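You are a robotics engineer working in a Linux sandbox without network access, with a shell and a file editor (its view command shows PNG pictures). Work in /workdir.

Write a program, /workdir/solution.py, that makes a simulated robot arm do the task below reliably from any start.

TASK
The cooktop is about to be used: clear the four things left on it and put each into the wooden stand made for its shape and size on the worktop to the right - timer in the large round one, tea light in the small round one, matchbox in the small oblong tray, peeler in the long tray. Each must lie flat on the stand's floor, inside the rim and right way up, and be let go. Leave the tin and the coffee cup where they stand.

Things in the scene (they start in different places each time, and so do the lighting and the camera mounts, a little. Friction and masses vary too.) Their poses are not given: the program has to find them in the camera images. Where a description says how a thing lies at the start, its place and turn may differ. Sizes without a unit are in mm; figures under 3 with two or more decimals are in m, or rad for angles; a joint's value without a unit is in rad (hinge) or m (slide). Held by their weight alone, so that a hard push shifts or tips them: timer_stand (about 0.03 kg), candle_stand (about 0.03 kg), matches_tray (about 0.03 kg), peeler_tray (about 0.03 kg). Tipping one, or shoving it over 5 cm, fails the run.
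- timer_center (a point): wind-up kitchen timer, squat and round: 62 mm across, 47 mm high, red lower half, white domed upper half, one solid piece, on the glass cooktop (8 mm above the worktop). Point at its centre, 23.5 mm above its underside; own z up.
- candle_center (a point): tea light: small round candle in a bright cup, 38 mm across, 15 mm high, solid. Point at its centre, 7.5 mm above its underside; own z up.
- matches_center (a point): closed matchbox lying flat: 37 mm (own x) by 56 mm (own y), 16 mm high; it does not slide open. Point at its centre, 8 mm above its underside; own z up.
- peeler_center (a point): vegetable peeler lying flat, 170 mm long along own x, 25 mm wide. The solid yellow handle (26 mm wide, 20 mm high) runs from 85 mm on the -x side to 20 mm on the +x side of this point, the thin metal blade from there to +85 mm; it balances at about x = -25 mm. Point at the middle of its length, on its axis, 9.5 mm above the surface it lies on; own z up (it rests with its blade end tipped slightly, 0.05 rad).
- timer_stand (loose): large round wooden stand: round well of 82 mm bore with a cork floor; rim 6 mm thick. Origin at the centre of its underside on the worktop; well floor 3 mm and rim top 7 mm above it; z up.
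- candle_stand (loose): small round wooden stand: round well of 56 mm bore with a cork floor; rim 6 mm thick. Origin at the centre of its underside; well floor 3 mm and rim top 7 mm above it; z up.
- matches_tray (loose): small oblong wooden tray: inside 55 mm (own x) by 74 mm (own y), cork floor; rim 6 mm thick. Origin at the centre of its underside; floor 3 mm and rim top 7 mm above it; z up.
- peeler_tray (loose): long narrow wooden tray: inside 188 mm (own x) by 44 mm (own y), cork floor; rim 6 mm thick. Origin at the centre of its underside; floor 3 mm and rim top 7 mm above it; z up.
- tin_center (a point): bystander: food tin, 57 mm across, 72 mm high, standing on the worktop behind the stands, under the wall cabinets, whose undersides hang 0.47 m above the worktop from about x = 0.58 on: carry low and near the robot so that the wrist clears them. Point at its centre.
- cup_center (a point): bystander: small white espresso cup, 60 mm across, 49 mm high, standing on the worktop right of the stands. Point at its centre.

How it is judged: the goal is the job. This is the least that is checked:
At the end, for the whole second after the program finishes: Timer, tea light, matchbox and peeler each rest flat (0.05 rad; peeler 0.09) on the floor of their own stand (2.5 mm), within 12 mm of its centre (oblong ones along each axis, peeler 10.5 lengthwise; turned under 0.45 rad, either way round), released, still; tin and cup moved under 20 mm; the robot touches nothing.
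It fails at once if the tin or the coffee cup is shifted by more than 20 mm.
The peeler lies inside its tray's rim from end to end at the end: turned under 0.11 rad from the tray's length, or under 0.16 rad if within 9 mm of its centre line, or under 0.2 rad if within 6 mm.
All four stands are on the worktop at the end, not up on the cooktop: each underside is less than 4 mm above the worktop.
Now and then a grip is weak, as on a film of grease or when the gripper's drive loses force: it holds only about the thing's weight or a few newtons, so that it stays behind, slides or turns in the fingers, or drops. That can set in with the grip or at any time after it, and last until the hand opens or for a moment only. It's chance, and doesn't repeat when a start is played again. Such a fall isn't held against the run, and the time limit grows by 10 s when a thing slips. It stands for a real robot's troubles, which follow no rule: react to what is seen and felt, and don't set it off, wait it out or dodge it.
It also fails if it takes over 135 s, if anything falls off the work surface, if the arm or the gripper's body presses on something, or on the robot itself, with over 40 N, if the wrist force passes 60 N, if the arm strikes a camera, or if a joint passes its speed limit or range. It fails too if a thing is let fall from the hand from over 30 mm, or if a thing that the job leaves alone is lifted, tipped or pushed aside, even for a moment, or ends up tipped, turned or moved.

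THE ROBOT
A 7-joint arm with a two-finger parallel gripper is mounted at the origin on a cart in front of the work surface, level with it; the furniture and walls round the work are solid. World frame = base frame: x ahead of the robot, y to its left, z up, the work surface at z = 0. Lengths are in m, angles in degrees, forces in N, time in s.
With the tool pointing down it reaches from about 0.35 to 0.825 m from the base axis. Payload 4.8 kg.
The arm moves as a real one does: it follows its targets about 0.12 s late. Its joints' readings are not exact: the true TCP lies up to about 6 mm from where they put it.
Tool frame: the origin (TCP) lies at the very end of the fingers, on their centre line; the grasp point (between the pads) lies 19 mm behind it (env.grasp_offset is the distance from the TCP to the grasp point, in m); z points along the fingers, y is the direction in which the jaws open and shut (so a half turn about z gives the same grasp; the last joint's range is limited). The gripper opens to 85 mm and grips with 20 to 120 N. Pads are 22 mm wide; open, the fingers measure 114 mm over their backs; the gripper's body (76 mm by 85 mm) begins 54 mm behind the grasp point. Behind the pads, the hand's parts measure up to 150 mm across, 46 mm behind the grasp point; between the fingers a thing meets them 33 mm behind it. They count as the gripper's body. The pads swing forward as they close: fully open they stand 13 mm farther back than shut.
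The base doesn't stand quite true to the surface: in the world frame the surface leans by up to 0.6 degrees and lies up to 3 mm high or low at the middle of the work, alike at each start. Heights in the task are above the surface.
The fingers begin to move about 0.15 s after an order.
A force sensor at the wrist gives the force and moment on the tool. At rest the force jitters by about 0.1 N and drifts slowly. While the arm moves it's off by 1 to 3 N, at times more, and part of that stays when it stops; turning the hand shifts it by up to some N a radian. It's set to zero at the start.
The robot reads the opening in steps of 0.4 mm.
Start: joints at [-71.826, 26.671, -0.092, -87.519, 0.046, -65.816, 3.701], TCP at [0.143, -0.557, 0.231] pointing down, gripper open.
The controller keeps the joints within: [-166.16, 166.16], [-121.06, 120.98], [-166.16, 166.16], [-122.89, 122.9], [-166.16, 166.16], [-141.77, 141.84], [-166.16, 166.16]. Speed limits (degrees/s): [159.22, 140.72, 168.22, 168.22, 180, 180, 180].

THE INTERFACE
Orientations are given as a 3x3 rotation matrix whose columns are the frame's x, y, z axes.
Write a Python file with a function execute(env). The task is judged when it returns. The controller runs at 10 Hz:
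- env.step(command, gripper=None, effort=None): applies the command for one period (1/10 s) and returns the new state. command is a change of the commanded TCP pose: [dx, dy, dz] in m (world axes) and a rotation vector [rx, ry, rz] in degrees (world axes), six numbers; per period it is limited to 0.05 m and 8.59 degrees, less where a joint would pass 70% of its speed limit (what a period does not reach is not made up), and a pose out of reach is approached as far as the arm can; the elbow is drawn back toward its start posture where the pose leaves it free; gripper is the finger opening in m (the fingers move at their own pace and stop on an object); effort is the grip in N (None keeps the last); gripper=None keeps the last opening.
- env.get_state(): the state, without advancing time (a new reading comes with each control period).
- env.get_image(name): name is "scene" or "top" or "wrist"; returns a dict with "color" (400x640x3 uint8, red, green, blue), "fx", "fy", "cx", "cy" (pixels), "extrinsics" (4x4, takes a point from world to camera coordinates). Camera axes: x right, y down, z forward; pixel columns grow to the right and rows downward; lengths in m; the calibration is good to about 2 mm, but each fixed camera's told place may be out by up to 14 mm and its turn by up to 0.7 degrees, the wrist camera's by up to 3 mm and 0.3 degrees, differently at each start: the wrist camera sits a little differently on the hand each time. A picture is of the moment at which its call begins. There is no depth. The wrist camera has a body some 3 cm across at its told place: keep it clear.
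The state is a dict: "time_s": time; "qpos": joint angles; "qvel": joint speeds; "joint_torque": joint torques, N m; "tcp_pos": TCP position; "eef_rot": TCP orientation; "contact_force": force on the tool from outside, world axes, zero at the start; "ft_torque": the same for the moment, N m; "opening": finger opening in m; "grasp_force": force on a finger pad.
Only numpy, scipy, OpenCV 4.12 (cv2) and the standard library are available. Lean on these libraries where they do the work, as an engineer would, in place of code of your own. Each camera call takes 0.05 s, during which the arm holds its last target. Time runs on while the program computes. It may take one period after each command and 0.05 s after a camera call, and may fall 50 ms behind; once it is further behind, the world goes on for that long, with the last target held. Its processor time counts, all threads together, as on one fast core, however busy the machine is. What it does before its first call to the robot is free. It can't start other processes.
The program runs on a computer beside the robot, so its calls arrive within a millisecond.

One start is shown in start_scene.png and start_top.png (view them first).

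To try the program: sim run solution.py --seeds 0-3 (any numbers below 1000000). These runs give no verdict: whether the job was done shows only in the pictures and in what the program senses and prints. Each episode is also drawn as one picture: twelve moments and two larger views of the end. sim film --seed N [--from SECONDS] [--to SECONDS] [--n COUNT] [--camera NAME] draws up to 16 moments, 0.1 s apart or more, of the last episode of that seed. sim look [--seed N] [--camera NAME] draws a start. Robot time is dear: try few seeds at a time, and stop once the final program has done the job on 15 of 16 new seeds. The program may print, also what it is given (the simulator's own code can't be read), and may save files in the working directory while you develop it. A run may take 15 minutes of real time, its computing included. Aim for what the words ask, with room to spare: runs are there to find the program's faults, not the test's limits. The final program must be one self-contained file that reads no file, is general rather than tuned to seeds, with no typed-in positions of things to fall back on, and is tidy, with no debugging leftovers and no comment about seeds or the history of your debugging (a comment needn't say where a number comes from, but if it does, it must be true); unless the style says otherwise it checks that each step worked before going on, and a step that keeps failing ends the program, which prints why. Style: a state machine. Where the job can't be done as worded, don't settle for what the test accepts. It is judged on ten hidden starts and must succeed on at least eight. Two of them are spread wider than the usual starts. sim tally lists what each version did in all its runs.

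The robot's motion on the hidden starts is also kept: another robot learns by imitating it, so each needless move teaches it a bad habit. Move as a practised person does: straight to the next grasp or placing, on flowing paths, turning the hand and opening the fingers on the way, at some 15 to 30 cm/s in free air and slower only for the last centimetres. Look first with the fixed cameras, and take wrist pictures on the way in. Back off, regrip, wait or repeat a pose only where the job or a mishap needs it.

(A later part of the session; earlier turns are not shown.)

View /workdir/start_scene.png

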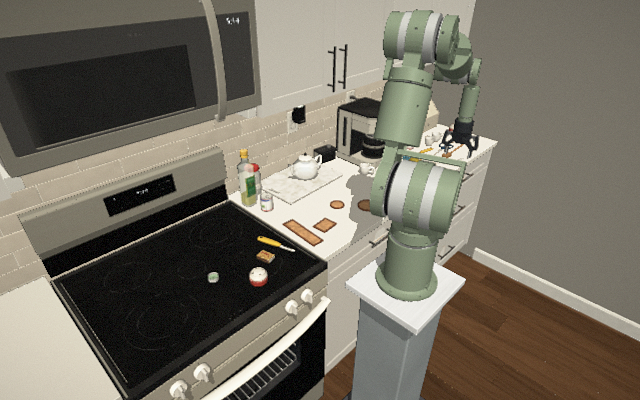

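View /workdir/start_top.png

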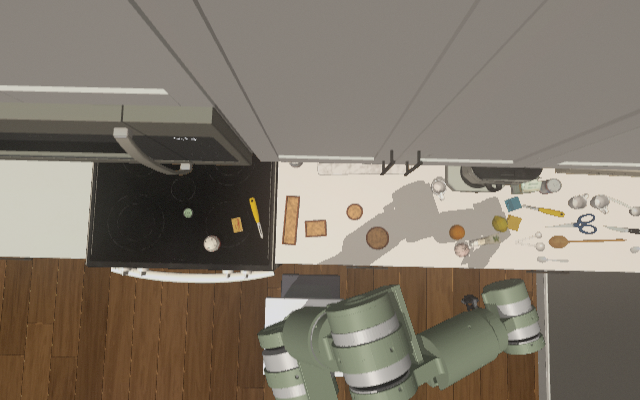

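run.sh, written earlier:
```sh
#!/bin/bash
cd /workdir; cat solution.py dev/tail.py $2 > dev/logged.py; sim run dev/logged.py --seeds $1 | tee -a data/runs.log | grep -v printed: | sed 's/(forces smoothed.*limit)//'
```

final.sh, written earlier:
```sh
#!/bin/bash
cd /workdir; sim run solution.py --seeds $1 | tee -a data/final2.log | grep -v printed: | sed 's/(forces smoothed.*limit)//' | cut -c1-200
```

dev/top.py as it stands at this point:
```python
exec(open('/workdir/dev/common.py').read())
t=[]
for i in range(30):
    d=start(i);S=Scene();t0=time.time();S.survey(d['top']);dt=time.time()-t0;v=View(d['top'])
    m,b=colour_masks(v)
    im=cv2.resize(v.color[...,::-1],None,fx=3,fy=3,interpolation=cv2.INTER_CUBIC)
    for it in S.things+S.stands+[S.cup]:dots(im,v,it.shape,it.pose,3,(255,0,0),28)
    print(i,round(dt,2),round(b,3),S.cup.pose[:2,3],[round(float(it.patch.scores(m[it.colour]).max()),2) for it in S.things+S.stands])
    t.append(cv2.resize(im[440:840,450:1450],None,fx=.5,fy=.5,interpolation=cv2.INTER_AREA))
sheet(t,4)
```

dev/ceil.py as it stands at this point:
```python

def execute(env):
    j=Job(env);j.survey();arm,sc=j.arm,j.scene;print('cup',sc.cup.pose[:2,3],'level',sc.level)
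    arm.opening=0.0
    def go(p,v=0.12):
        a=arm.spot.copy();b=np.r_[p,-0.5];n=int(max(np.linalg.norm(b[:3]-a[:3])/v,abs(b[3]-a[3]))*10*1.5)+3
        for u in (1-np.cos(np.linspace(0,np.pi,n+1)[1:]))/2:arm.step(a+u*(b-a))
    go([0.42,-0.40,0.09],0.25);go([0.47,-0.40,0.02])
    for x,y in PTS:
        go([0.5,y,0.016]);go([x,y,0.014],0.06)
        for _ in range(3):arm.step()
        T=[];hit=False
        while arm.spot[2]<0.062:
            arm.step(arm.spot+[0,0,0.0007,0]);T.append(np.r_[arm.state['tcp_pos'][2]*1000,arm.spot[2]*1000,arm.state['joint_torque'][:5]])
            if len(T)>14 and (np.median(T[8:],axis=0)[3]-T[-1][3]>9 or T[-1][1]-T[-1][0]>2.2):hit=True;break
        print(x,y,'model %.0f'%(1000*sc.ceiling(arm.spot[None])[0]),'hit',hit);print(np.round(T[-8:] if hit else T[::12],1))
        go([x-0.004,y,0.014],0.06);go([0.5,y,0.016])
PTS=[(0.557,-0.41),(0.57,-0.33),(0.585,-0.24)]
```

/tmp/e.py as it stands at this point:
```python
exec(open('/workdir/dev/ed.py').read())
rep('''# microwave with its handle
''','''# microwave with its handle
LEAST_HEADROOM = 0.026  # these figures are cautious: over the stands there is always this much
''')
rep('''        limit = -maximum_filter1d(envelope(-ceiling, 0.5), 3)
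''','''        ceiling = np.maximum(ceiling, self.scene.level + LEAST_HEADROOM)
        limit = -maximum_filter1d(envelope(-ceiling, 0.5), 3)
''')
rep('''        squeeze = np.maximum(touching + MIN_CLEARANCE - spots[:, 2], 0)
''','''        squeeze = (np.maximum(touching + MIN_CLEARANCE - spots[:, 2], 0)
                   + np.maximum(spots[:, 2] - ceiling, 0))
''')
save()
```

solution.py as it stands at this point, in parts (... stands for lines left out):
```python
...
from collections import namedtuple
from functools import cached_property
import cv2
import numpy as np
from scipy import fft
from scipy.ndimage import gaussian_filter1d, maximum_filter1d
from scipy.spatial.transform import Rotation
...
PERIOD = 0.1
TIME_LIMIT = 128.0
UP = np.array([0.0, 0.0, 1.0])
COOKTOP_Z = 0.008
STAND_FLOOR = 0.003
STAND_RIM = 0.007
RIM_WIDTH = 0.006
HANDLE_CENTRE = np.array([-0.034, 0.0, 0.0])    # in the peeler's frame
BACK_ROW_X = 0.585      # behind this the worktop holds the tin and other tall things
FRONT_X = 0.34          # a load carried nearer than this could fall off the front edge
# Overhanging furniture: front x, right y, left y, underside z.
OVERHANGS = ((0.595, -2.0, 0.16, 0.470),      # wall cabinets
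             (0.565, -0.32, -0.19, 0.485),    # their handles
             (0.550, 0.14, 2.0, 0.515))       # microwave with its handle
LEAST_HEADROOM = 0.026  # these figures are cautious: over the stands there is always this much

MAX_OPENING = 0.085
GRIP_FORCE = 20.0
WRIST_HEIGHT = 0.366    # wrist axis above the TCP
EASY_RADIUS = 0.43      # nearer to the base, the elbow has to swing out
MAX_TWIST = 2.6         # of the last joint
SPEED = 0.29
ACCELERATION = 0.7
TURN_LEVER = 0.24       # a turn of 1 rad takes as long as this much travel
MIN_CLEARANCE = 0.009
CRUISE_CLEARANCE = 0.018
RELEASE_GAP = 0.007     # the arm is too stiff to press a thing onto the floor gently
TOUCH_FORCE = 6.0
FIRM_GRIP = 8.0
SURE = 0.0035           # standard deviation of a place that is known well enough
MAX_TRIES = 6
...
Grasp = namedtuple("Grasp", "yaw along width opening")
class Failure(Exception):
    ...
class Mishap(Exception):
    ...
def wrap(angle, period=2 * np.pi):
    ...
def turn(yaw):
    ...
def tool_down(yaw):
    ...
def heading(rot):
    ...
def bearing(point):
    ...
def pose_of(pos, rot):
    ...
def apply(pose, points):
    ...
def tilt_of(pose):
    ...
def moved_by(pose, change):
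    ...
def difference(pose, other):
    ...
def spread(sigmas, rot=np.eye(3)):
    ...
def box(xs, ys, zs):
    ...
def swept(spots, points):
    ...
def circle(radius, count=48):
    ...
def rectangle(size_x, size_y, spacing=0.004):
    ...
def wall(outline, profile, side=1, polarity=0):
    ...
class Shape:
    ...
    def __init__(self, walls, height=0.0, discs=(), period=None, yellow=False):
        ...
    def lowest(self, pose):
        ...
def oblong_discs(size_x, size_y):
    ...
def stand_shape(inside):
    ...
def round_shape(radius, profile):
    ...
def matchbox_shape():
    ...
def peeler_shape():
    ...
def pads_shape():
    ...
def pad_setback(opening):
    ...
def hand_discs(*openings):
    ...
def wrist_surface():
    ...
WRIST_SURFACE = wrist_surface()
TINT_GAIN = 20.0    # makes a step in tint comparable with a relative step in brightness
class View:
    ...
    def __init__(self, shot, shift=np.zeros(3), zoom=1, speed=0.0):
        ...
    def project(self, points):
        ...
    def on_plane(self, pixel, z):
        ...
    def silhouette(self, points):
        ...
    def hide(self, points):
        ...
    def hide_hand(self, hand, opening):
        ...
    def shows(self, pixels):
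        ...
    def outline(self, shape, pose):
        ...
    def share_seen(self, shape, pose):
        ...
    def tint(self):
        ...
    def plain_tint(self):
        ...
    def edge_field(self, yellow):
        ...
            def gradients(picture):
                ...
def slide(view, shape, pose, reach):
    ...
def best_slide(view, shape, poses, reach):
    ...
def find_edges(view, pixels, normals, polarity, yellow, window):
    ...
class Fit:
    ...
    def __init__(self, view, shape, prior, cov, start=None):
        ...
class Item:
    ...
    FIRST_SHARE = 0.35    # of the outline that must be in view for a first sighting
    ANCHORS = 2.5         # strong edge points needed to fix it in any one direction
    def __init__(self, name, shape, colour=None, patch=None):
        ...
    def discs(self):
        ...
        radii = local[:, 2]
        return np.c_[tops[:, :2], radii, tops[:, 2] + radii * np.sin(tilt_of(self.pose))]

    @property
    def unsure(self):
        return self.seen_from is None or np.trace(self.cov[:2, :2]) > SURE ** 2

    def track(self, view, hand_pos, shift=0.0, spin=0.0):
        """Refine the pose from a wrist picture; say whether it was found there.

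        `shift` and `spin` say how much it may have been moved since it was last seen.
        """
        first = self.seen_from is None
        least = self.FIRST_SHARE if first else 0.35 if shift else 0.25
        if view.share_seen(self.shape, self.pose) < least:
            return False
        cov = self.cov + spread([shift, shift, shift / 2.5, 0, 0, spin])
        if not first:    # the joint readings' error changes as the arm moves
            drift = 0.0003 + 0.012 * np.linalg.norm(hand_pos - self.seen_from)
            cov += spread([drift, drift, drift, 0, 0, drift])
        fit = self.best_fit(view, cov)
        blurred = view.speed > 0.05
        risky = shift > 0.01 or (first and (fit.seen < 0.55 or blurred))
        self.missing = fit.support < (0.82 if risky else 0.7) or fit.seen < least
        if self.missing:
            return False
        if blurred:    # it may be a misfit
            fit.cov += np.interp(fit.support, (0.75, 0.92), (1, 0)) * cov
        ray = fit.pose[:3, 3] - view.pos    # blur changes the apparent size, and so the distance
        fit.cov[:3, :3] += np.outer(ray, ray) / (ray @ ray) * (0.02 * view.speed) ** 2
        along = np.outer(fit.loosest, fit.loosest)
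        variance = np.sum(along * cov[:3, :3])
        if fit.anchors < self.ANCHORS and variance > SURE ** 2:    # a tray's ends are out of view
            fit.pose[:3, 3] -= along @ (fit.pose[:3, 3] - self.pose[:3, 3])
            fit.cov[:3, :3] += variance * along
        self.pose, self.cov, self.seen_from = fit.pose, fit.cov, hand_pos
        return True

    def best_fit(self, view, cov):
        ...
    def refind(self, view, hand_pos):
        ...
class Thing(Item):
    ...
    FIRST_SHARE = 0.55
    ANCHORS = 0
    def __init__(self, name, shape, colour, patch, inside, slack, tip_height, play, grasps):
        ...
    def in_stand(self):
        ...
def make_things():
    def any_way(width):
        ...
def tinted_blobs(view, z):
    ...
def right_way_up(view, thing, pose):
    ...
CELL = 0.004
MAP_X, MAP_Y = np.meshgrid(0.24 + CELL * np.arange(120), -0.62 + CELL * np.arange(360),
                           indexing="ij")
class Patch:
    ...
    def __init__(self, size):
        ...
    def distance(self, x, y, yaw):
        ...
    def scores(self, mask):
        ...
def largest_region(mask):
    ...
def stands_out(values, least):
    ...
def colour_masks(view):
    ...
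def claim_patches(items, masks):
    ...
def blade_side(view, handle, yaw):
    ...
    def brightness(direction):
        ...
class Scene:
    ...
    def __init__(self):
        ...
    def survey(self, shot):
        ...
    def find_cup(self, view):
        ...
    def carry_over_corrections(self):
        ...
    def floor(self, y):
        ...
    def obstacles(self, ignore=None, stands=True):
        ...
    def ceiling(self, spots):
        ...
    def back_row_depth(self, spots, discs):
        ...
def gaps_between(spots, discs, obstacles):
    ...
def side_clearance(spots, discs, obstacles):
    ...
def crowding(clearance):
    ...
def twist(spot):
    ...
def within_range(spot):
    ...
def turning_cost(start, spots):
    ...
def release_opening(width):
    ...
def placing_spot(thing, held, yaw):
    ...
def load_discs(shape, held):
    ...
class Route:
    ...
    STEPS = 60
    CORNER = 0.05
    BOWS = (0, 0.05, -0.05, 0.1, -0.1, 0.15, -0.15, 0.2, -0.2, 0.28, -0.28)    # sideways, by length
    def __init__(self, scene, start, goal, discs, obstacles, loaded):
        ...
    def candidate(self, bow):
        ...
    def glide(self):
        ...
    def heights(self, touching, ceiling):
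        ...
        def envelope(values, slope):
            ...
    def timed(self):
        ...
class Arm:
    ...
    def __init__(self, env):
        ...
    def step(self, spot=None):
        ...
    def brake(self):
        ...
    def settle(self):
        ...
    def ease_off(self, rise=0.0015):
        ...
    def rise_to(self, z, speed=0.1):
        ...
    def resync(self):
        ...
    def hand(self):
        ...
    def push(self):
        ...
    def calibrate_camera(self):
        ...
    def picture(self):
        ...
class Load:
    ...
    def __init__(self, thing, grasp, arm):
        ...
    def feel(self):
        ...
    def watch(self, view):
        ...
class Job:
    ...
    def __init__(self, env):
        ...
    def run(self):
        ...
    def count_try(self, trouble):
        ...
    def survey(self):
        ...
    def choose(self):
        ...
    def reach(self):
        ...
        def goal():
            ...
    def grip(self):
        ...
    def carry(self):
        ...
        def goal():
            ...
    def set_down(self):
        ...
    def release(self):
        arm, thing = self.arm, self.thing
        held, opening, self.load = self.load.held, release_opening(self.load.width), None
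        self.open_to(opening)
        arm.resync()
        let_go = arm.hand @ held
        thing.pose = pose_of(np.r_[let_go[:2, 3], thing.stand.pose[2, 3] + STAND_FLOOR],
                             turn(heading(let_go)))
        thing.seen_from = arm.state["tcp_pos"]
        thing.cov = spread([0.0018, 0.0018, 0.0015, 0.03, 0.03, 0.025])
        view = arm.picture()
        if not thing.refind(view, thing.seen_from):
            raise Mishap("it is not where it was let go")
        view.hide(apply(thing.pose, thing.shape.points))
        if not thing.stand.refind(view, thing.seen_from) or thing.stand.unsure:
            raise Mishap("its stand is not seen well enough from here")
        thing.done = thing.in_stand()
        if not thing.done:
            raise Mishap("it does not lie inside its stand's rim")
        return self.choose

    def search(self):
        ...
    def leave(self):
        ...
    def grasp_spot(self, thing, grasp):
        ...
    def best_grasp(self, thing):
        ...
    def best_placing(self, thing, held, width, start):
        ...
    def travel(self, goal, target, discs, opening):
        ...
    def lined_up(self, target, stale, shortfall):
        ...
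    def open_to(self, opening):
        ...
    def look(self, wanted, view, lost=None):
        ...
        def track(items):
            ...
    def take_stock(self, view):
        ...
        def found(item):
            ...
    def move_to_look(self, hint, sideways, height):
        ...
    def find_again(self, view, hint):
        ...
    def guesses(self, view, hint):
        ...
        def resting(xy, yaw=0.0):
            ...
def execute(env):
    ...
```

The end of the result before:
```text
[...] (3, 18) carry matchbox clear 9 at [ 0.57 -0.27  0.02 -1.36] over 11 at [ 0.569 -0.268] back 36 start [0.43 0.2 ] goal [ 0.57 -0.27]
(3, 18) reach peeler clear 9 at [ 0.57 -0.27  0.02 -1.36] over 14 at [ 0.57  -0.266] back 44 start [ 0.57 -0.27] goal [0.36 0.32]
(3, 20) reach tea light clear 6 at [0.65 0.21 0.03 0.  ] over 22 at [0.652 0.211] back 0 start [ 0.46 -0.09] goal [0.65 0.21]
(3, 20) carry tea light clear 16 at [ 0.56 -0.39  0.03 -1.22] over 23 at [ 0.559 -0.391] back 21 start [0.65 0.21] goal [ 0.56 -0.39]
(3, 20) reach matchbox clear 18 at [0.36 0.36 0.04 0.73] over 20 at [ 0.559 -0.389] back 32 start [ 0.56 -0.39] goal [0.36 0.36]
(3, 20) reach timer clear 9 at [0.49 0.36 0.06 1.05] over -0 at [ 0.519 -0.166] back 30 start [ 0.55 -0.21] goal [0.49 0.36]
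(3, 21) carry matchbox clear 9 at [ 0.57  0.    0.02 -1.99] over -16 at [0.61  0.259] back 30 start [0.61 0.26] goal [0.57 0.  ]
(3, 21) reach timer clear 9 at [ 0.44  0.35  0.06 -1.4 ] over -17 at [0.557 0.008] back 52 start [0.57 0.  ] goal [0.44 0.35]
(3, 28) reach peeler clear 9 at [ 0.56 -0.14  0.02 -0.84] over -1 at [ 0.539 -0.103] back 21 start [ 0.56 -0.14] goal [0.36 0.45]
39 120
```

```bash
cd /workdir && python3 - <<'EOF'
exec(open('/workdir/dev/common.py').read())
for i in range(30):
    sc=Scene();sc.survey(start(i)['top']);d=np.concatenate([t.discs() for t in sc.things]);print(i,round((d[:,0]+d[:,2]).max(),3),end=' | ')
EOF
cat > dev/ceil2.py <<'EOF'

def execute(env):
    j=Job(env);j.survey();arm,sc=j.arm,j.scene
    arm.opening=0.0
    def go(p,v=0.12):
        a=arm.spot.copy();b=np.r_[p,0.0];n=int(max(np.linalg.norm(b[:3]-a[:3])/v,abs(b[3]-a[3]))*10*1.5)+3
        for u in (1-np.cos(np.linspace(0,np.pi,n+1)[1:]))/2:arm.step(a+u*(b-a))
    go([0.42,-0.30,0.11],0.25);go([0.45,0.2,0.085],.25);go([0.55,0.2,0.07]);go([0.585,0.2,0.04])
    for x,y in PTS:
        go([x,y,0.03],0.08)
        for _ in range(3):arm.step()
        T=[];hit=False
        while arm.spot[2]<0.092:
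            arm.step(arm.spot+[0,0,0.0008,0]);T.append(np.r_[arm.state['tcp_pos'][2]*1000,arm.spot[2]*1000,arm.state['joint_torque'][:5]])
            if len(T)>14 and (np.median(T[8:],axis=0)[3]-T[-1][3]>9 or T[-1][1]-T[-1][0]>2.2):hit=True;break
        print(x,y,'model %.0f'%(1000*(sc.ceiling(arm.spot[None])[0]-sc.level)),'hit',hit);print(np.round(T[-6:] if hit else T[::14],1))
        go([x,y,0.03],0.08)
PTS=[(0.63,0.19),(0.63,0.25),(0.635,0.33)]
EOF
cat solution.py dev/ceil2.py > dev/probe5.py
```

```text
0 0.499 | 1 0.646 | 2 0.56 | 3 0.561 | 4 0.62 | 5 0.619 | 6 0.539 | 7 0.598 | 8 0.531 | 9 0.579 | 10 0.615 | 11 0.594 | 12 0.542 | 13 0.667 | 14 0.627 | 15 0.526 | 16 0.637 | 17 0.525 | 18 0.595 | 19 0.523 | 20 0.631 | 21 0.62 | 22 0.535 | 23 0.653 | 24 0.583 | 25 0.534 | 26 0.574 | 27 0.621 | 28 0.491 | 29 0.584 |
```

```bash
cd /workdir && sim run dev/probe5.py --seeds 0
```

```text
seed 0: ran (31.5 s)
  peaks (forces smoothed over 0.04 s; joint_speed as a share of its limit): {'wrist_N': 0.7, 'joint_speed': 0.21}
  printed:
    0.63 0.19 model 22 hit False
    [[  30.7   30.8  -15.   -82.7    2.9   46.1   -7.3]
     [  41.7   42.    22.7 -133.1  -19.9   47.9    6.6]
     [  52.9   53.2   21.5 -133.   -16.1   50.     6.6]
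     [  64.3   64.4   21.3 -132.5   -0.9   45.7    6.5]
     [  75.5   75.6    9.9 -131.3    9.2   46.9    6.5]
     [  86.7   86.8  -20.5 -130.8   10.4   47.1    8.2]]
    0.63 0.25 model 32 hit True
    [[  54.7   54.8  -21.3 -136.1    7.7   45.7   -8.2]
     [  55.7   55.6  -21.3 -135.7    7.7   45.7   -8. ]
     [  56.4   56.4  -21.3 -136.2    7.7   46.3   -7.9]
     [  56.9   57.2  -21.1 -138.7    7.8   47.2   -7.7]
     [  57.4   58.   -20.8 -143.     7.8   48.6   -7.6]
     [  57.8   58.8  -20.4 -148.     7.9   50.7   -7.4]]
    0.635 0.33 model 22 hit True
    [[  45.9   46.   -21.3 -142.4    8.1   47.    -9.2]
     [  46.6   46.8  -21.3 -142.2    8.1   47.6   -9.3]
     [  47.3   47.6  -21.5 -142.4    8.    48.7   -9.5]
     [  47.9   48.4  -22.3 -145.6    7.5   50.3   -9.6]
     [  48.3   49.2  -23.3 -151.3    6.9   52.3   -9.8]
     [  48.6   50.   -24.4 -157.5    6.2   54.9   -9.9]]
seed 0 drawn, picture: /workdir/pics/film_116_0.png
1 run
```

```bash
cd /workdir && cat > /tmp/e.py <<'EOF'
exec(open('/workdir/dev/ed.py').read())
rep('''             (0.550, 0.14, 2.0, 0.515))       # microwave with its handle
''','''             (0.585, 0.14, 0.26, 0.515),      # microwave, right of its handle
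             (0.560, 0.26, 2.0, 0.515))       # microwave, from its handle on
''')
rep("# these figures are cautious: over the stands there is always this much","# the figures above are cautious: this much is taken to be free anywhere")
save()
EOF
python3 /tmp/e.py; python3 - <<'EOF'
exec(open('/workdir/dev/common.py').read())
print(Scene().ceiling(np.array([[.63,.19,0,0],[.63,.25,0,0],[.635,.33,0,0]]))*1000,'true >92 56 47')
EOF
python3 dev/plan.py | grep -E "clear -|clear [0-4] "; awk 'length>100{print FILENAME":"NR": "$0}' solution.py; dev/run.sh 409,20,408 | cut -c1-250
```

```text
[50.16 31.56 31.56] true >92 56 47
(1, 10) reach timer clear -2 at [0.61 0.22 0.05 0.35] over 0 at [0.607 0.221] back 19 start [ 0.51 -0.29] goal [0.61 0.22]
(1, 14) reach timer clear -0 at [0.63 0.2  0.05 1.4 ] over 0 at [0.628 0.198] back 18 start [ 0.5  -0.12] goal [0.63 0.2 ]
(2, 7) reach timer clear 4 at [ 0.54 -0.38  0.03 -0.1 ] over 5 at [ 0.541 -0.378] back 0 start [ 0.54 -0.39] goal [0.56 0.28]
(2, 10) reach timer clear -2 at [0.61 0.23 0.05 0.35] over 0 at [0.559 0.166] back 22 start [ 0.5  -0.29] goal [0.61 0.23]
(2, 14) reach timer clear -0 at [0.63 0.2  0.05 1.4 ] over 0 at [0.628 0.195] back 14 start [ 0.48 -0.12] goal [0.63 0.2 ]
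(3, 7) reach timer clear 4 at [ 0.55 -0.38  0.03 -0.1 ] over 14 at [ 0.551 -0.382] back 0 start [ 0.55 -0.38] goal [0.53 0.28]
(3, 10) reach timer clear -2 at [0.61 0.23 0.05 0.35] over 0 at [0.559 0.164] back 24 start [ 0.5 -0.3] goal [0.61 0.23]
seed 409: ran (38.46 s, 0.11 s of it while the program computed)
  peaks : {'wrist_N': 16.7, 'joint_speed': 0.24}
    5.9 s, matchbox: it slipped from the fingers
       12.7 matchbox  off  -0.2  -0.5   3.2 yaw  -1.8 tilt 0.012 w 38.3 ['dz 11.2 F -0.3'] slip [  2.   -0.2  -3.   -1.  107.2   0.3] doubt 2.0
       20.8 tea light off  -0.7   2.5   4.0 yaw   0.0 tilt 0.010 w 36.0 ['dz 7.8 F -0.4'] 
       30.3 peeler    off  -0.5  -1.3   2.6 yaw  -0.2 tilt 0.017 w 24.2 ['dz 7.7 F -0.6'] 
       36.5 timer     off   2.2   3.0   3.9 yaw  -0.0 tilt 0.004 w 61.0 ['dz 8.4 F -1.0'] 
    37.1 s: all four things are in their stands
      waits []
      log 464550 [(9.5, 'grip', 16), (34.1, 'grip', 17)]
seed 20: ran (33.13 s, 0.28 s of it while the program computed)
  peaks : {'wrist_N': 16.83, 'joint_speed': 0.44}
        8.9 tea light off   0.7  -4.4   3.6 yaw  -0.0 tilt 0.007 w 36.4 ['dz 9.6 F -0.6'] 
       15.6 peeler    off  -0.7  -1.0   4.7 yaw   0.1 tilt 0.002 w 24.2 ['dz 5.8 F -1.0'] 
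       22.5 matchbox  off  -3.4   3.2   3.2 yaw   0.3 tilt 0.020 w 37.9 ['dz 9.3 F 0.5'] 
       30.9 timer     off   3.5  -4.3   4.0 yaw  -0.0 tilt 0.011 w 61.4 ['dz 8.4 F -1.0'] 
    31.7 s: all four things are in their stands
      waits [(11.9, 'reach')]
      log 688723 [(26.4, 'grip', 18)]
seed 408: ran (33.0 s, 0.05 s of it while the program computed)
  peaks : {'wrist_N': 20.45, 'joint_speed': 0.27}
        7.8 tea light off  -1.5  -1.7   4.6 yaw  -0.0 tilt 0.026 w 36.0 ['dz 9.1 F -0.2'] 
       14.3 peeler    off   2.8  -1.3   4.6 yaw  -0.3 tilt 0.011 w 24.2 ['dz 10.2 F -1.5'] 
       22.3 matchbox  off  -0.7  -1.7   3.1 yaw   0.4 tilt 0.010 w 37.9 ['dz 7.3 F -0.2'] 
    30.4 s, timer: it is not where it was let go
    31.6 s: all four things are in their stands
      waits [(17.3, 'reach')]
      log 513603 [(26.4, 'grip', 20)]
seed 20 drawn, picture: /workdir/pics/film_119_20.png
seed 408 drawn, picture: /workdir/pics/film_119_408.png
seed 409 drawn, picture: /workdir/pics/film_119_409.png
3 run
```

```bash
cd /workdir && python3 dev/show.py 513603 29.3 31.6 fi | grep -E "^ +3[01]" | cut -c1-150 | head -20; python3 - <<'EOF'
import pickle,glob,numpy as np
out=[]
for fn in sorted(glob.glob('/workdir/data/run/*.pkl')):
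    try:L=pickle.load(open(fn,'rb'))
    except Exception:continue
    d={}
    for f in L['fits']:
        if 'stand' in f['name'] and f['support']>.9 and f['seen']>.4:d.setdefault(f['name'],[]).append(f['pose'][:2,3])
    m=max(np.linalg.norm(v[0]-v[-1]) for v in d.values());out.append('%s:%.0f'%(fn[-10:-4],m*1e3))
print(' '.join(out))
EOF
```

View /workdir/pics/a.png

```text
        30.35 fit timer            [ 514.6 -387.6   -1.6] d [  0.9  -2.4   0.8 -14.    2.8  -0. ] seen 1.00 sup 0.62 sig [0.3 0.3 0.4]
        30.35 fit timer            [ 514.7 -387.6   -1.6] d [  1.   -2.4   0.8 -10.2  -7.6   0.1] seen 1.00 sup 0.56 sig [0.3 0.3 0.5]
        30.35 fit timer            [ 514.7 -387.6   -1.5] d [  1.   -2.4   0.9 -12.7  -6.4   2.6] seen 1.00 sup 0.58 sig [0.3 0.3 0.5]
        30.35 fit timer            [ 514.9 -389.1   12.6] d [ 1.2 -3.8 15.   2.2 -7.4  2.2] seen 0.56 sup 0.59 sig [0.4 0.4 0.6]
        30.35 fit timer            [ 514.3 -390.3  -10.9] d [  0.7  -5.1  -8.5 -11.2 -11.6  -0.6] seen 1.00 sup 0.48 sig [0.4 0.3 0.7]
        31.30 fit timer            [ 500.9 -371.5   -2.6] d [ -1.5   1.4   1.5   5.9  94.9 -41.3] seen 1.00 sup 0.40 sig [0.5 0.6 1. ]
        31.30 fit timer            [ 501.4 -370.8   -1.9] d [ -1.    2.1   2.2  20.3  85.5 -40.9] seen 1.00 sup 0.40 sig [0.5 0.6 0.8]
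        31.30 fit timer            [ 514.4 -387.7   -2.1] d [-0.1  1.2  2.  -0.9 -2.2  0.2] seen 1.00 sup 0.71 sig [0.3 0.5 0.7]
        31.30 fit timer            [ 514.2 -387.7   -2.1] d [-0.3  1.2  2.  -6.6  6.2 -0.8] seen 1.00 sup 0.71 sig [0.3 0.5 0.7]
        31.30 fit timer            [ 508.4 -368.1   -3.9] d [   2.     0.5    0.3  -43.6 -109.7   -0.5] seen 1.00 sup 0.40 sig [0.5 0.5 0.9]
        31.30 fit timer            [ 508.6 -367.6   -1.7] d [  2.1   1.    2.4 -42.3 -93.2 -11.4] seen 1.00 sup 0.33 sig [0.8 0.5 0.9]
        31.35 fit matchbox         [ 384.8 -329.5   -1.5] d [-2.1  0.2  1.7  3.3  6.3  1.8] seen 1.00 sup 0.85 sig [0.5 0.1 0.5]
        31.35 fit matchbox stand   [ 386.1 -328.3   -5.3] d [-0.9 -0.4  1.   0.4  0.3 -0.1] seen 0.85 sup 0.83 sig [0.4 0.1 0.5]
        31.35 fit timer stand      [ 511.8 -384.3   -5.8] d [-0.2 -0.1 -0.4  0.4 -0.2 -0. ] seen 0.67 sup 1.00 sig [0.1 0.2 0.5]
201417:5 209113:6 210488:3 241818:1 247582:7 265815:3 291119:0 293110:6 295546:5 301556:5 302244:6 309891:3 315283:2 318576:5 359992:4 370149:4 388025:6 439902:3 449796:6 452352:5 453596:4 464550:3 482729:4 498989:4 510935:4 513603:7 514185:5 545655:3 564113:4 570074:4 580272:45 640206:5 641130:5 /68200:3 688723:5 690256:7 725986:3 /73057:6 737868:4 765601:3 774403:3 /80254:5 821218:4 828418:4 837586:3 917124:2
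```

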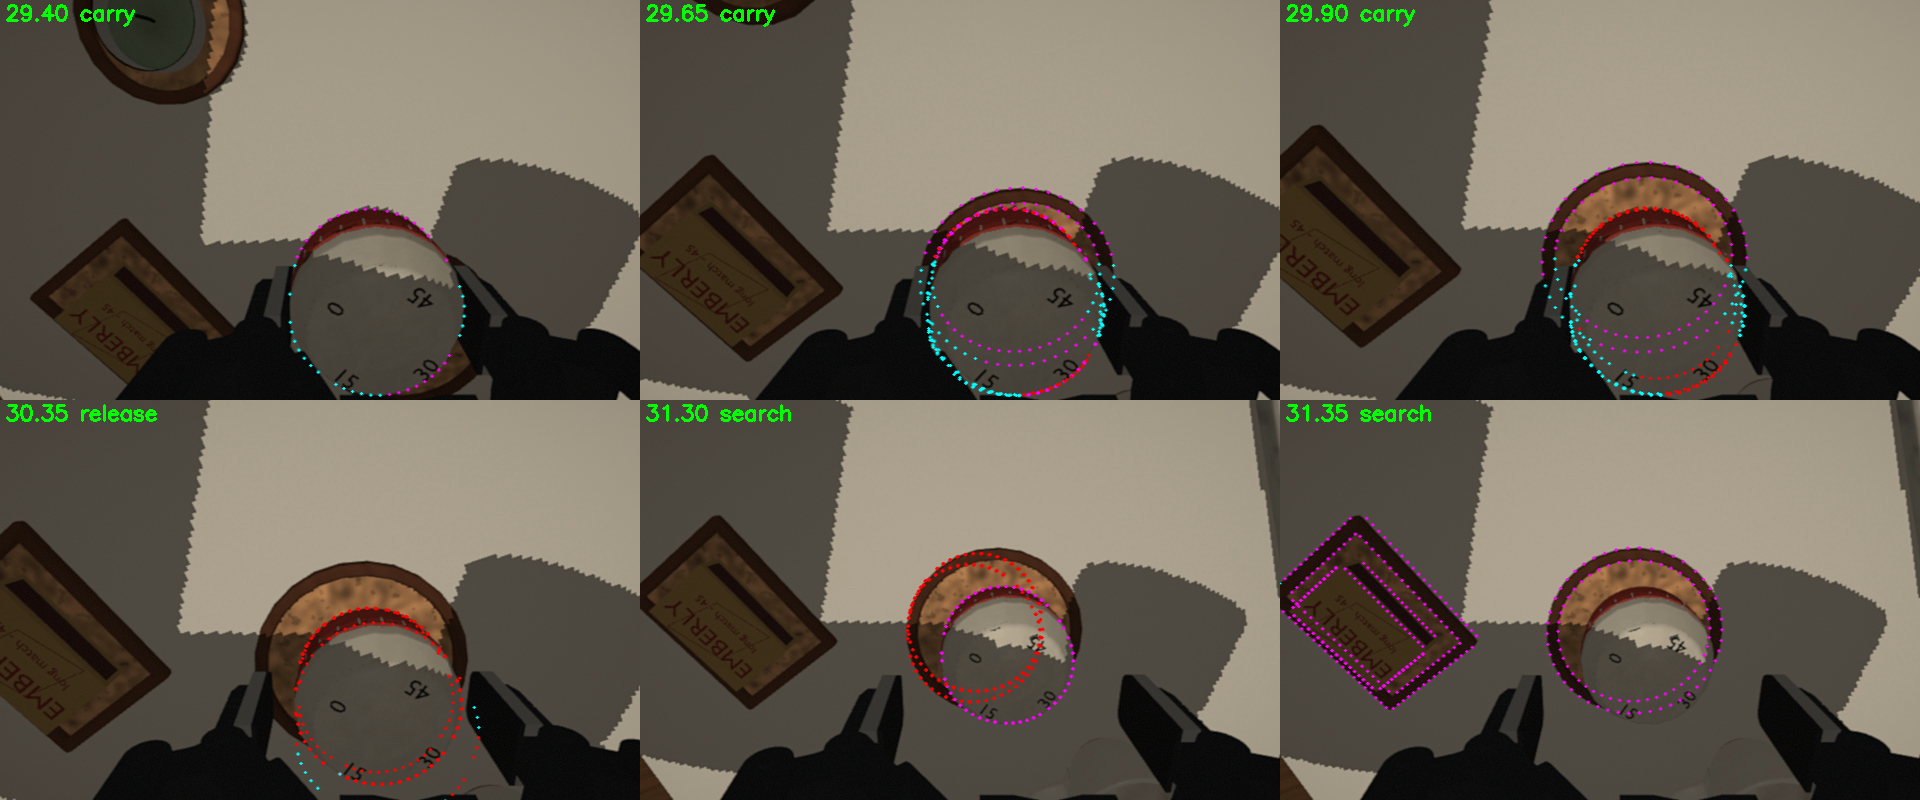

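```bash
cd /workdir && cat > /tmp/e.py <<'EOF'
exec(open('/workdir/dev/ed.py').read())
rep("def track(self, view, hand_pos, shift=0.0, spin=0.0):","def track(self, view, hand_pos, shift=0.0, spin=0.0, enough=0.7):")
rep('''        `shift` and `spin` say how much it may have been moved since it was last seen.
''','''        `shift` and `spin` say how much it may have been moved since it was last seen, and
        `enough` how much of its outline has to match.
''')
rep("(0.82 if risky else 0.7)","(0.82 if risky else enough)")
rep('''        if not thing.refind(view, thing.seen_from):
''','''        # In shade, part of the outline may not show; that will do if it lies where expected.
        if not (thing.refind(view, thing.seen_from)
                or thing.track(view, thing.seen_from, enough=0.55)):
''')
save()
EOF
python3 /tmp/e.py; awk 'length>100{print FILENAME":"NR": "$0}' solution.py; md5sum solution.py; sed -i 's/final2/final3/' dev/final.sh; dev/final.sh 500-503; dev/final.sh 504-507
```

```text
06d128f389d88ae3f226e1119901a8dc  solution.py
seed 500: ran (30.08 s, 0.28 s of it while the program computed)
  peaks : {'wrist_N': 17.99, 'joint_speed': 0.32}
    28.8 s: all four things are in their stands
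seed 501: ran (34.3 s, 0.25 s of it while the program computed)
  peaks : {'wrist_N': 25.14, 'joint_speed': 0.34}
    19.4 s, matchbox: it slipped from the fingers
    33.0 s: all four things are in their stands
seed 502: ran (30.36 s, 0.16 s of it while the program computed)
  peaks : {'wrist_N': 23.41, 'joint_speed': 0.24}
    29.1 s: all four things are in their stands
seed 503: ran (32.3 s)
  peaks : {'wrist_N': 16.45, 'joint_speed': 0.25}
    31.0 s: all four things are in their stands
seed 500 drawn, picture: /workdir/pics/film_123_500.png
seed 501 drawn, picture: /workdir/pics/film_123_501.png
seed 502 drawn, picture: /workdir/pics/film_123_502.png
seed 503 drawn, picture: /workdir/pics/film_123_503.png
4 run
seed 504: ran (29.35 s, 0.1 s of it while the program computed)
  peaks : {'wrist_N': 14.86, 'joint_speed': 0.23}
    28.1 s: all four things are in their stands
seed 505: ran (33.91 s, 0.21 s of it while the program computed)
  peaks : {'wrist_N': 18.92, 'joint_speed': 0.29}
    32.6 s: all four things are in their stands
seed 506: ran (32.53 s, 0.18 s of it while the program computed)
  peaks : {'wrist_N': 6.49, 'joint_speed': 0.25}
    31.2 s: all four things are in their stands
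seed 507: ran (35.11 s, 0.06 s of it while the program computed)
  peaks : {'wrist_N': 16.42, 'joint_speed': 0.23}
    21.5 s, matchbox: it slipped from the fingers
    33.8 s: all four things are in their stands
seed 504 drawn, picture: /workdir/pics/film_127_504.png
seed 505 drawn, picture: /workdir/pics/film_127_505.png
seed 506 drawn, picture: /workdir/pics/film_127_506.png
seed 507 drawn, picture: /workdir/pics/film_127_507.png
4 run
```

```bash
cd /workdir && dev/final.sh 508-511; dev/final.sh 512-515; sim tally | tail -1
```

```text
seed 508: ran (34.3 s, 0.25 s of it while the program computed)
  peaks : {'wrist_N': 15.47, 'joint_speed': 0.36}
    33.0 s: all four things are in their stands
seed 509: ran (28.56 s, 0.06 s of it while the program computed)
  peaks : {'wrist_N': 19.89, 'joint_speed': 0.25}
    27.3 s: all four things are in their stands
seed 510: ran (30.95 s, 0.3 s of it while the program computed)
  peaks : {'wrist_N': 14.68, 'joint_speed': 0.25}
    29.6 s: all four things are in their stands
seed 511: ran (32.95 s)
  peaks : {'wrist_N': 13.8, 'joint_speed': 0.22}
    31.6 s: all four things are in their stands
seed 508 drawn, picture: /workdir/pics/film_131_508.png
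seed 509 drawn, picture: /workdir/pics/film_131_509.png
seed 510 drawn, picture: /workdir/pics/film_131_510.png
seed 511 drawn, picture: /workdir/pics/film_131_511.png
4 run
seed 512: ran (34.7 s, 0.1 s of it while the program computed)
  peaks : {'wrist_N': 14.15, 'joint_speed': 0.27}
    33.4 s: all four things are in their stands
seed 513: ran (31.41 s, 0.36 s of it while the program computed)
  peaks : {'wrist_N': 21.85, 'joint_speed': 0.24}
    30.1 s: all four things are in their stands
seed 514: ran (35.18 s, 0.33 s of it while the program computed)
  peaks : {'wrist_N': 23.24, 'joint_speed': 0.4}
    33.9 s: all four things are in their stands
seed 515: ran (31.71 s, 0.36 s of it while the program computed)
  peaks : {'wrist_N': 15.92, 'joint_speed': 0.24}
    30.4 s: all four things are in their stands
seed 512 drawn, picture: /workdir/pics/film_135_512.png
seed 513 drawn, picture: /workdir/pics/film_135_513.png
seed 514 drawn, picture: /workdir/pics/film_135_514.png
seed 515 drawn, picture: /workdir/pics/film_135_515.png
4 run
version 28, solution.py as it stands: 16 runs, on seeds 500-515; peak wrist force 25 N, highest fall 8 mm, largest shift of a thing to be left alone 0 mm
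```

```bash
cd /workdir && python3 - <<'EOF'
import re,subprocess,cv2,numpy as np,glob
log=open('data/final3.log').read()
ends=dict(zip(re.findall(r'seed (\d+): ran',log),map(float,re.findall(r'([\d.]+) s: all four',log))))
rows=[]
def film(s,a,b,n):
    o=subprocess.run(f'sim film --seed {s} --from {a:.1f} --to {b:.1f} --n {n} --camera top',shell=True,capture_output=True,text=True).stdout
    return cv2.imread(o.split()[-1])
for s,e in ends.items():
    a=film(s,0,0.3,4)[:450,:600];b=film(s,e-5.6,e-3.2,4)
    fr=[b[r*450:r*450+450,c*600:c*600+600] for r in(0,1) for c in(0,1)]
    crop=lambda im:im[165:300,250:470]
    best=max(fr,key=lambda im:-np.abs(crop(im).astype(int)-crop(a)).mean())
    w=cv2.imread(glob.glob(f'pics/film_*_{s}.png')[0])[675:,:600]
    t=[cv2.resize(crop(x),(396,243),interpolation=cv2.INTER_CUBIC) for x in(a,best)]+[cv2.resize(w[80:420,170:490],(208,243),interpolation=cv2.INTER_AREA)]
    im=np.hstack(t);cv2.putText(im,s,(5,235),0,.7,(0,0,255),2);rows.append(im)
for k,f in enumerate('ab'):
    r=rows[8*k:8*k+8];cv2.imwrite(f'pics/{f}.png',np.vstack([np.hstack(r[i:i+2]) for i in range(0,8,2)]))
EOF
```

View /workdir/pics/a.png

View /workdir/pics/b.png

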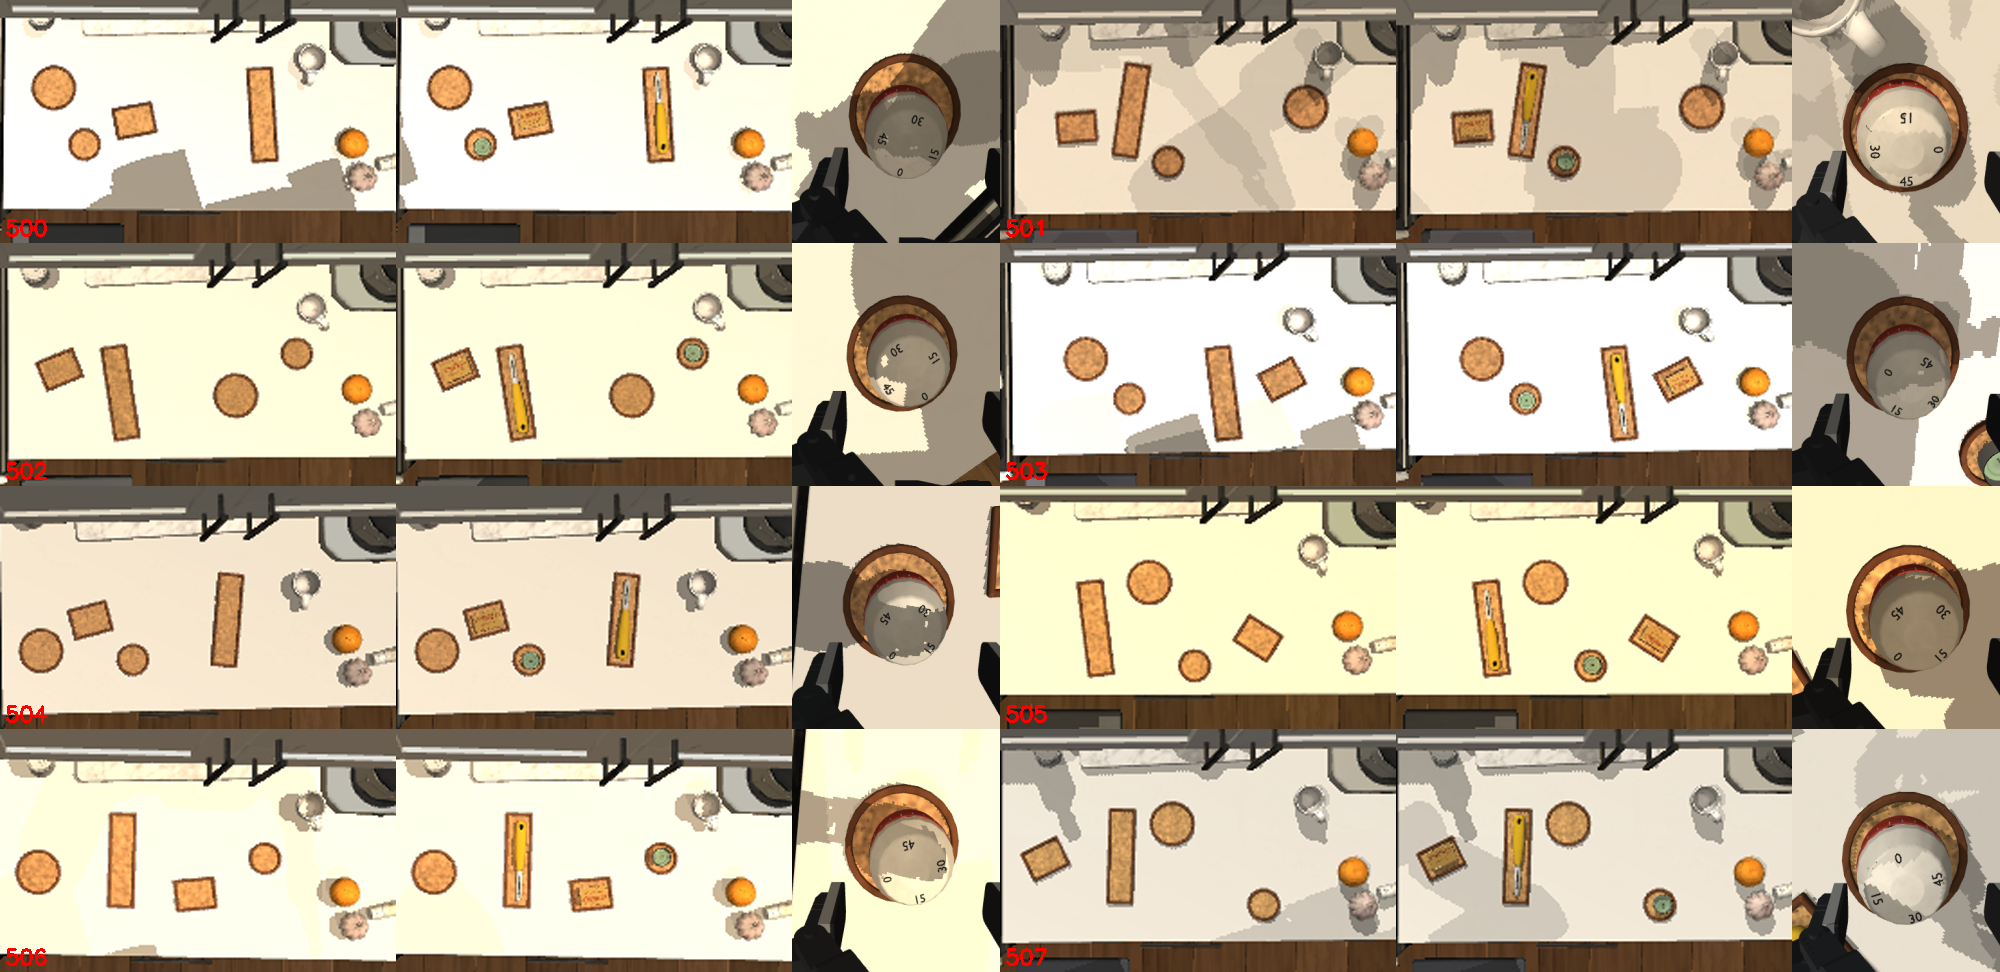

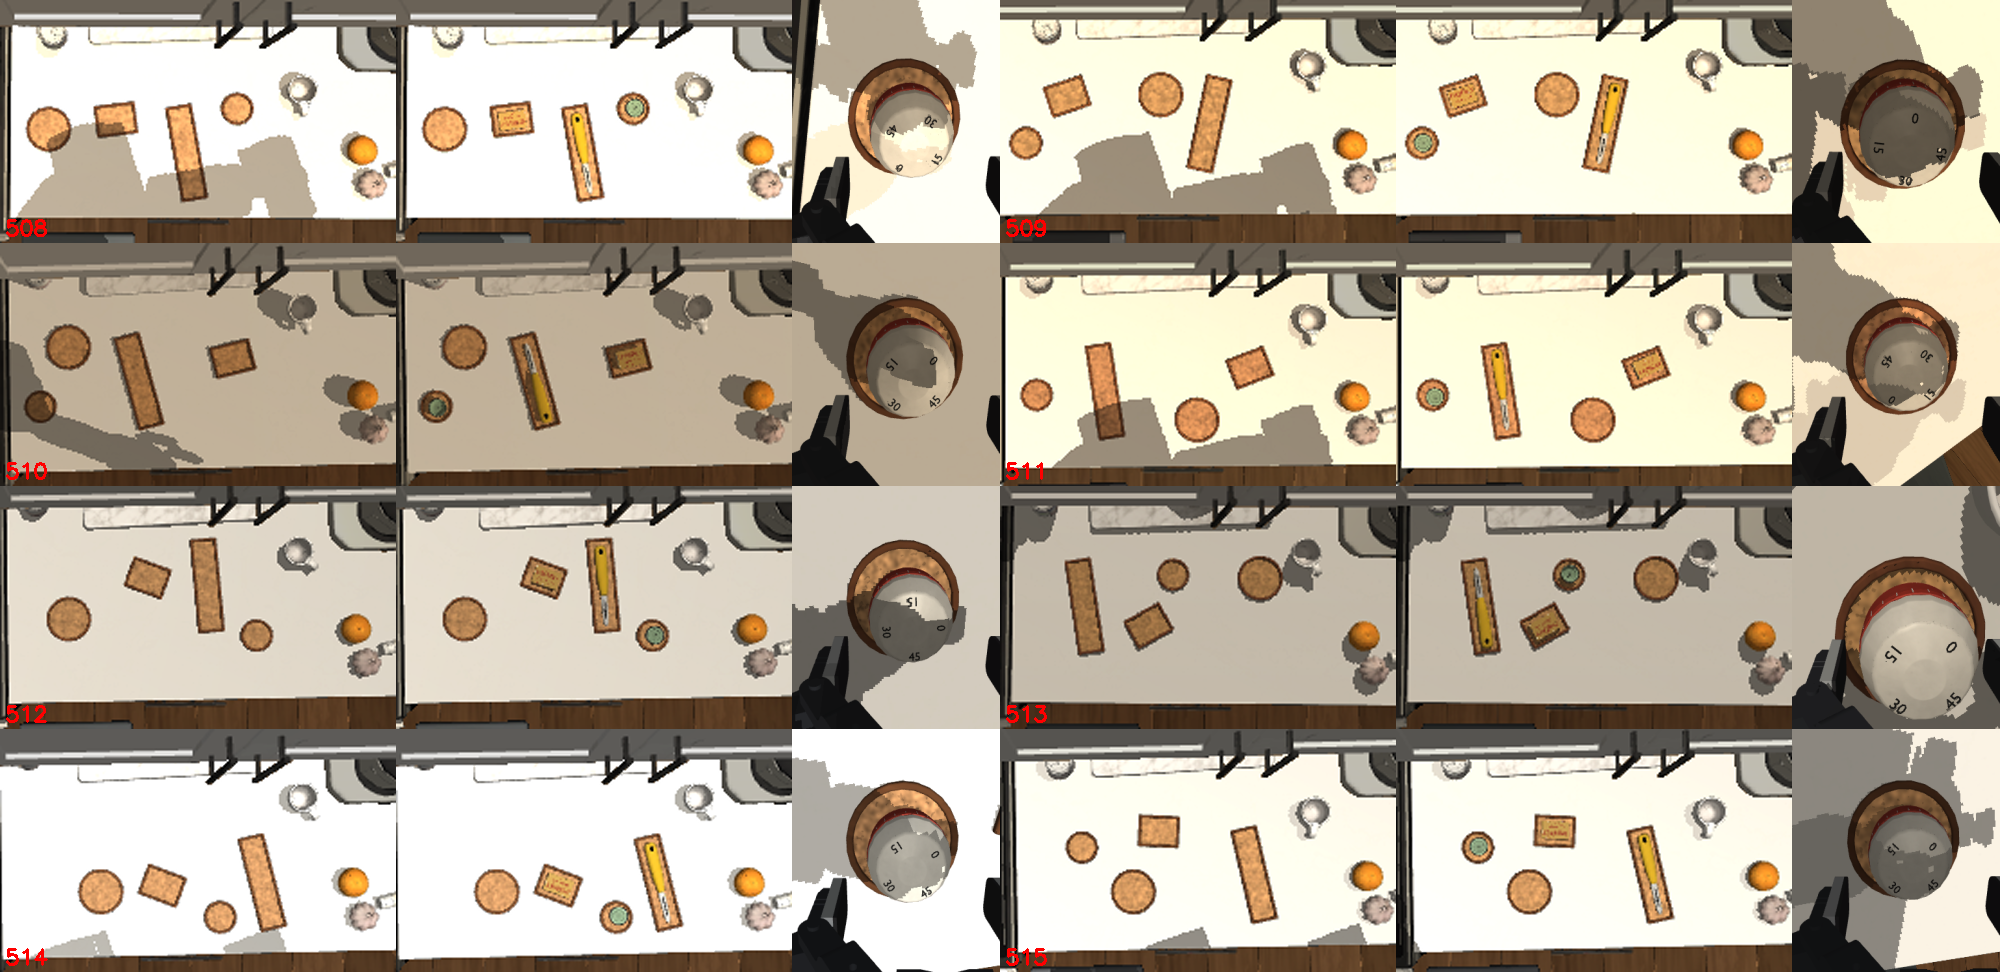

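```bash
cd /workdir && python3 - <<'EOF'
import cv2,glob
im=cv2.imread(glob.glob('pics/film_*_513.png')[0])[675:,:600]
cv2.imwrite('pics/a.png',cv2.resize(im[150:450,170:540],None,fx=3,fy=3,interpolation=cv2.INTER_CUBIC))
EOF
md5sum solution.py; wc -l solution.py; grep -n -i -E "seed|debug|todo|open\(|pickle" solution.py; grep -n "print(" solution.py; sim tally | tail -8
```

View /workdir/pics/a.png

```text
06d128f389d88ae3f226e1119901a8dc  solution.py
1484 solution.py
1128:        print(f"{self.arm.state['time_s']:.1f} s, {thing.name}: {trouble}")
1257:        print(f"{self.arm.state['time_s']:.1f} s: all four things are in their stands")
1484:        print(f"Stopped: {failure}")
version 21, dev/logged.py: 1 runs, on seeds 303; peak wrist force 21 N, highest fall 1 mm, largest shift of a thing to be left alone 0 mm
version 22, solution.py: 16 runs, on seeds 400-415; peak wrist force 25 N, highest fall 4 mm, largest shift of a thing to be left alone 0 mm
version 23, dev/logged.py: 1 runs, on seeds 409; peak wrist force 17 N, highest fall 4 mm, largest shift of a thing to be left alone 0 mm
version 24, dev/probe4.py: 1 runs, on seeds 8; peak wrist force 1 N, highest fall 0 mm, largest shift of a thing to be left alone 0 mm
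version 25, dev/probe4.py: 1 runs, on seeds 8; peak wrist force 1 N, highest fall 0 mm, largest shift of a thing to be left alone 0 mm
version 26, dev/probe5.py: 1 runs, on seeds 0; peak wrist force 1 N, highest fall 0 mm, largest shift of a thing to be left alone 0 mm
version 27, dev/logged.py: 3 runs, on seeds 20,408-409; peak wrist force 20 N, highest fall 3 mm, largest shift of a thing to be left alone 0 mm
version 28, solution.py as it stands: 16 runs, on seeds 500-515; peak wrist force 25 N, highest fall 8 mm, largest shift of a thing to be left alone 0 mm
```

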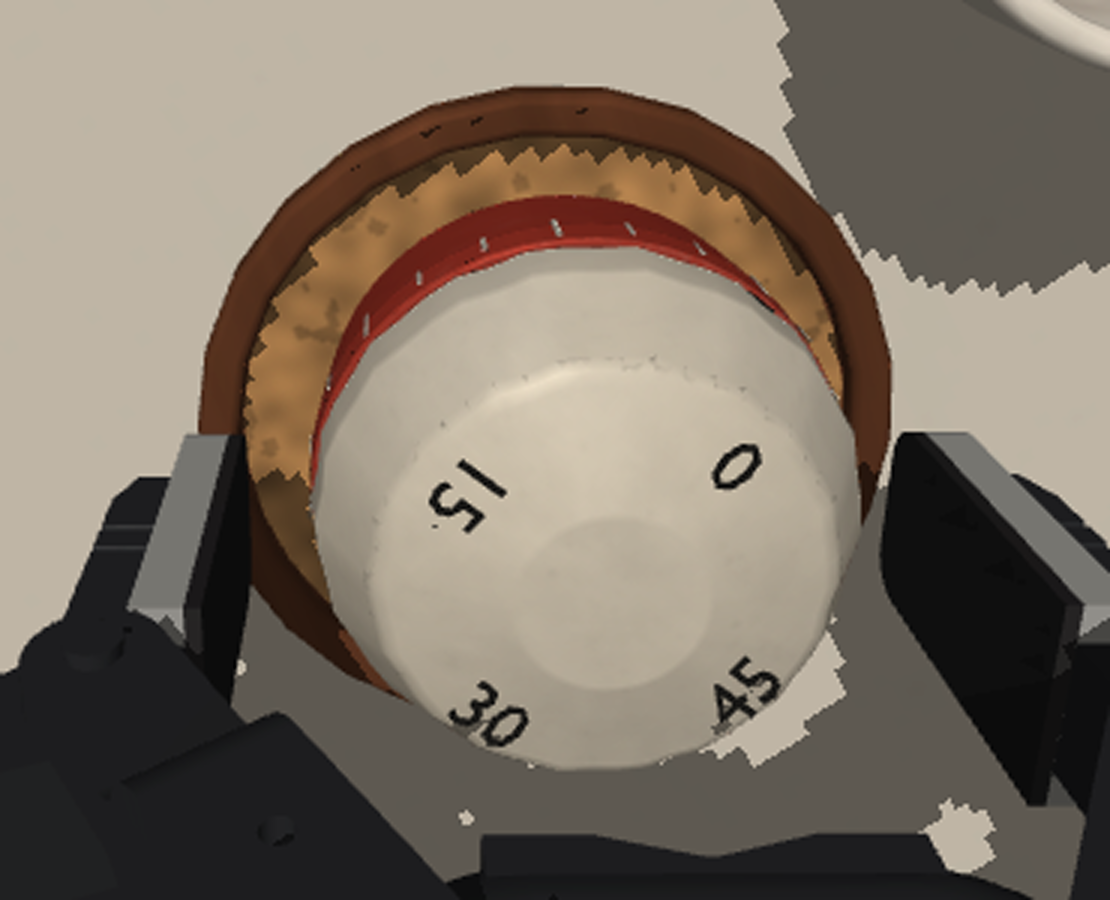

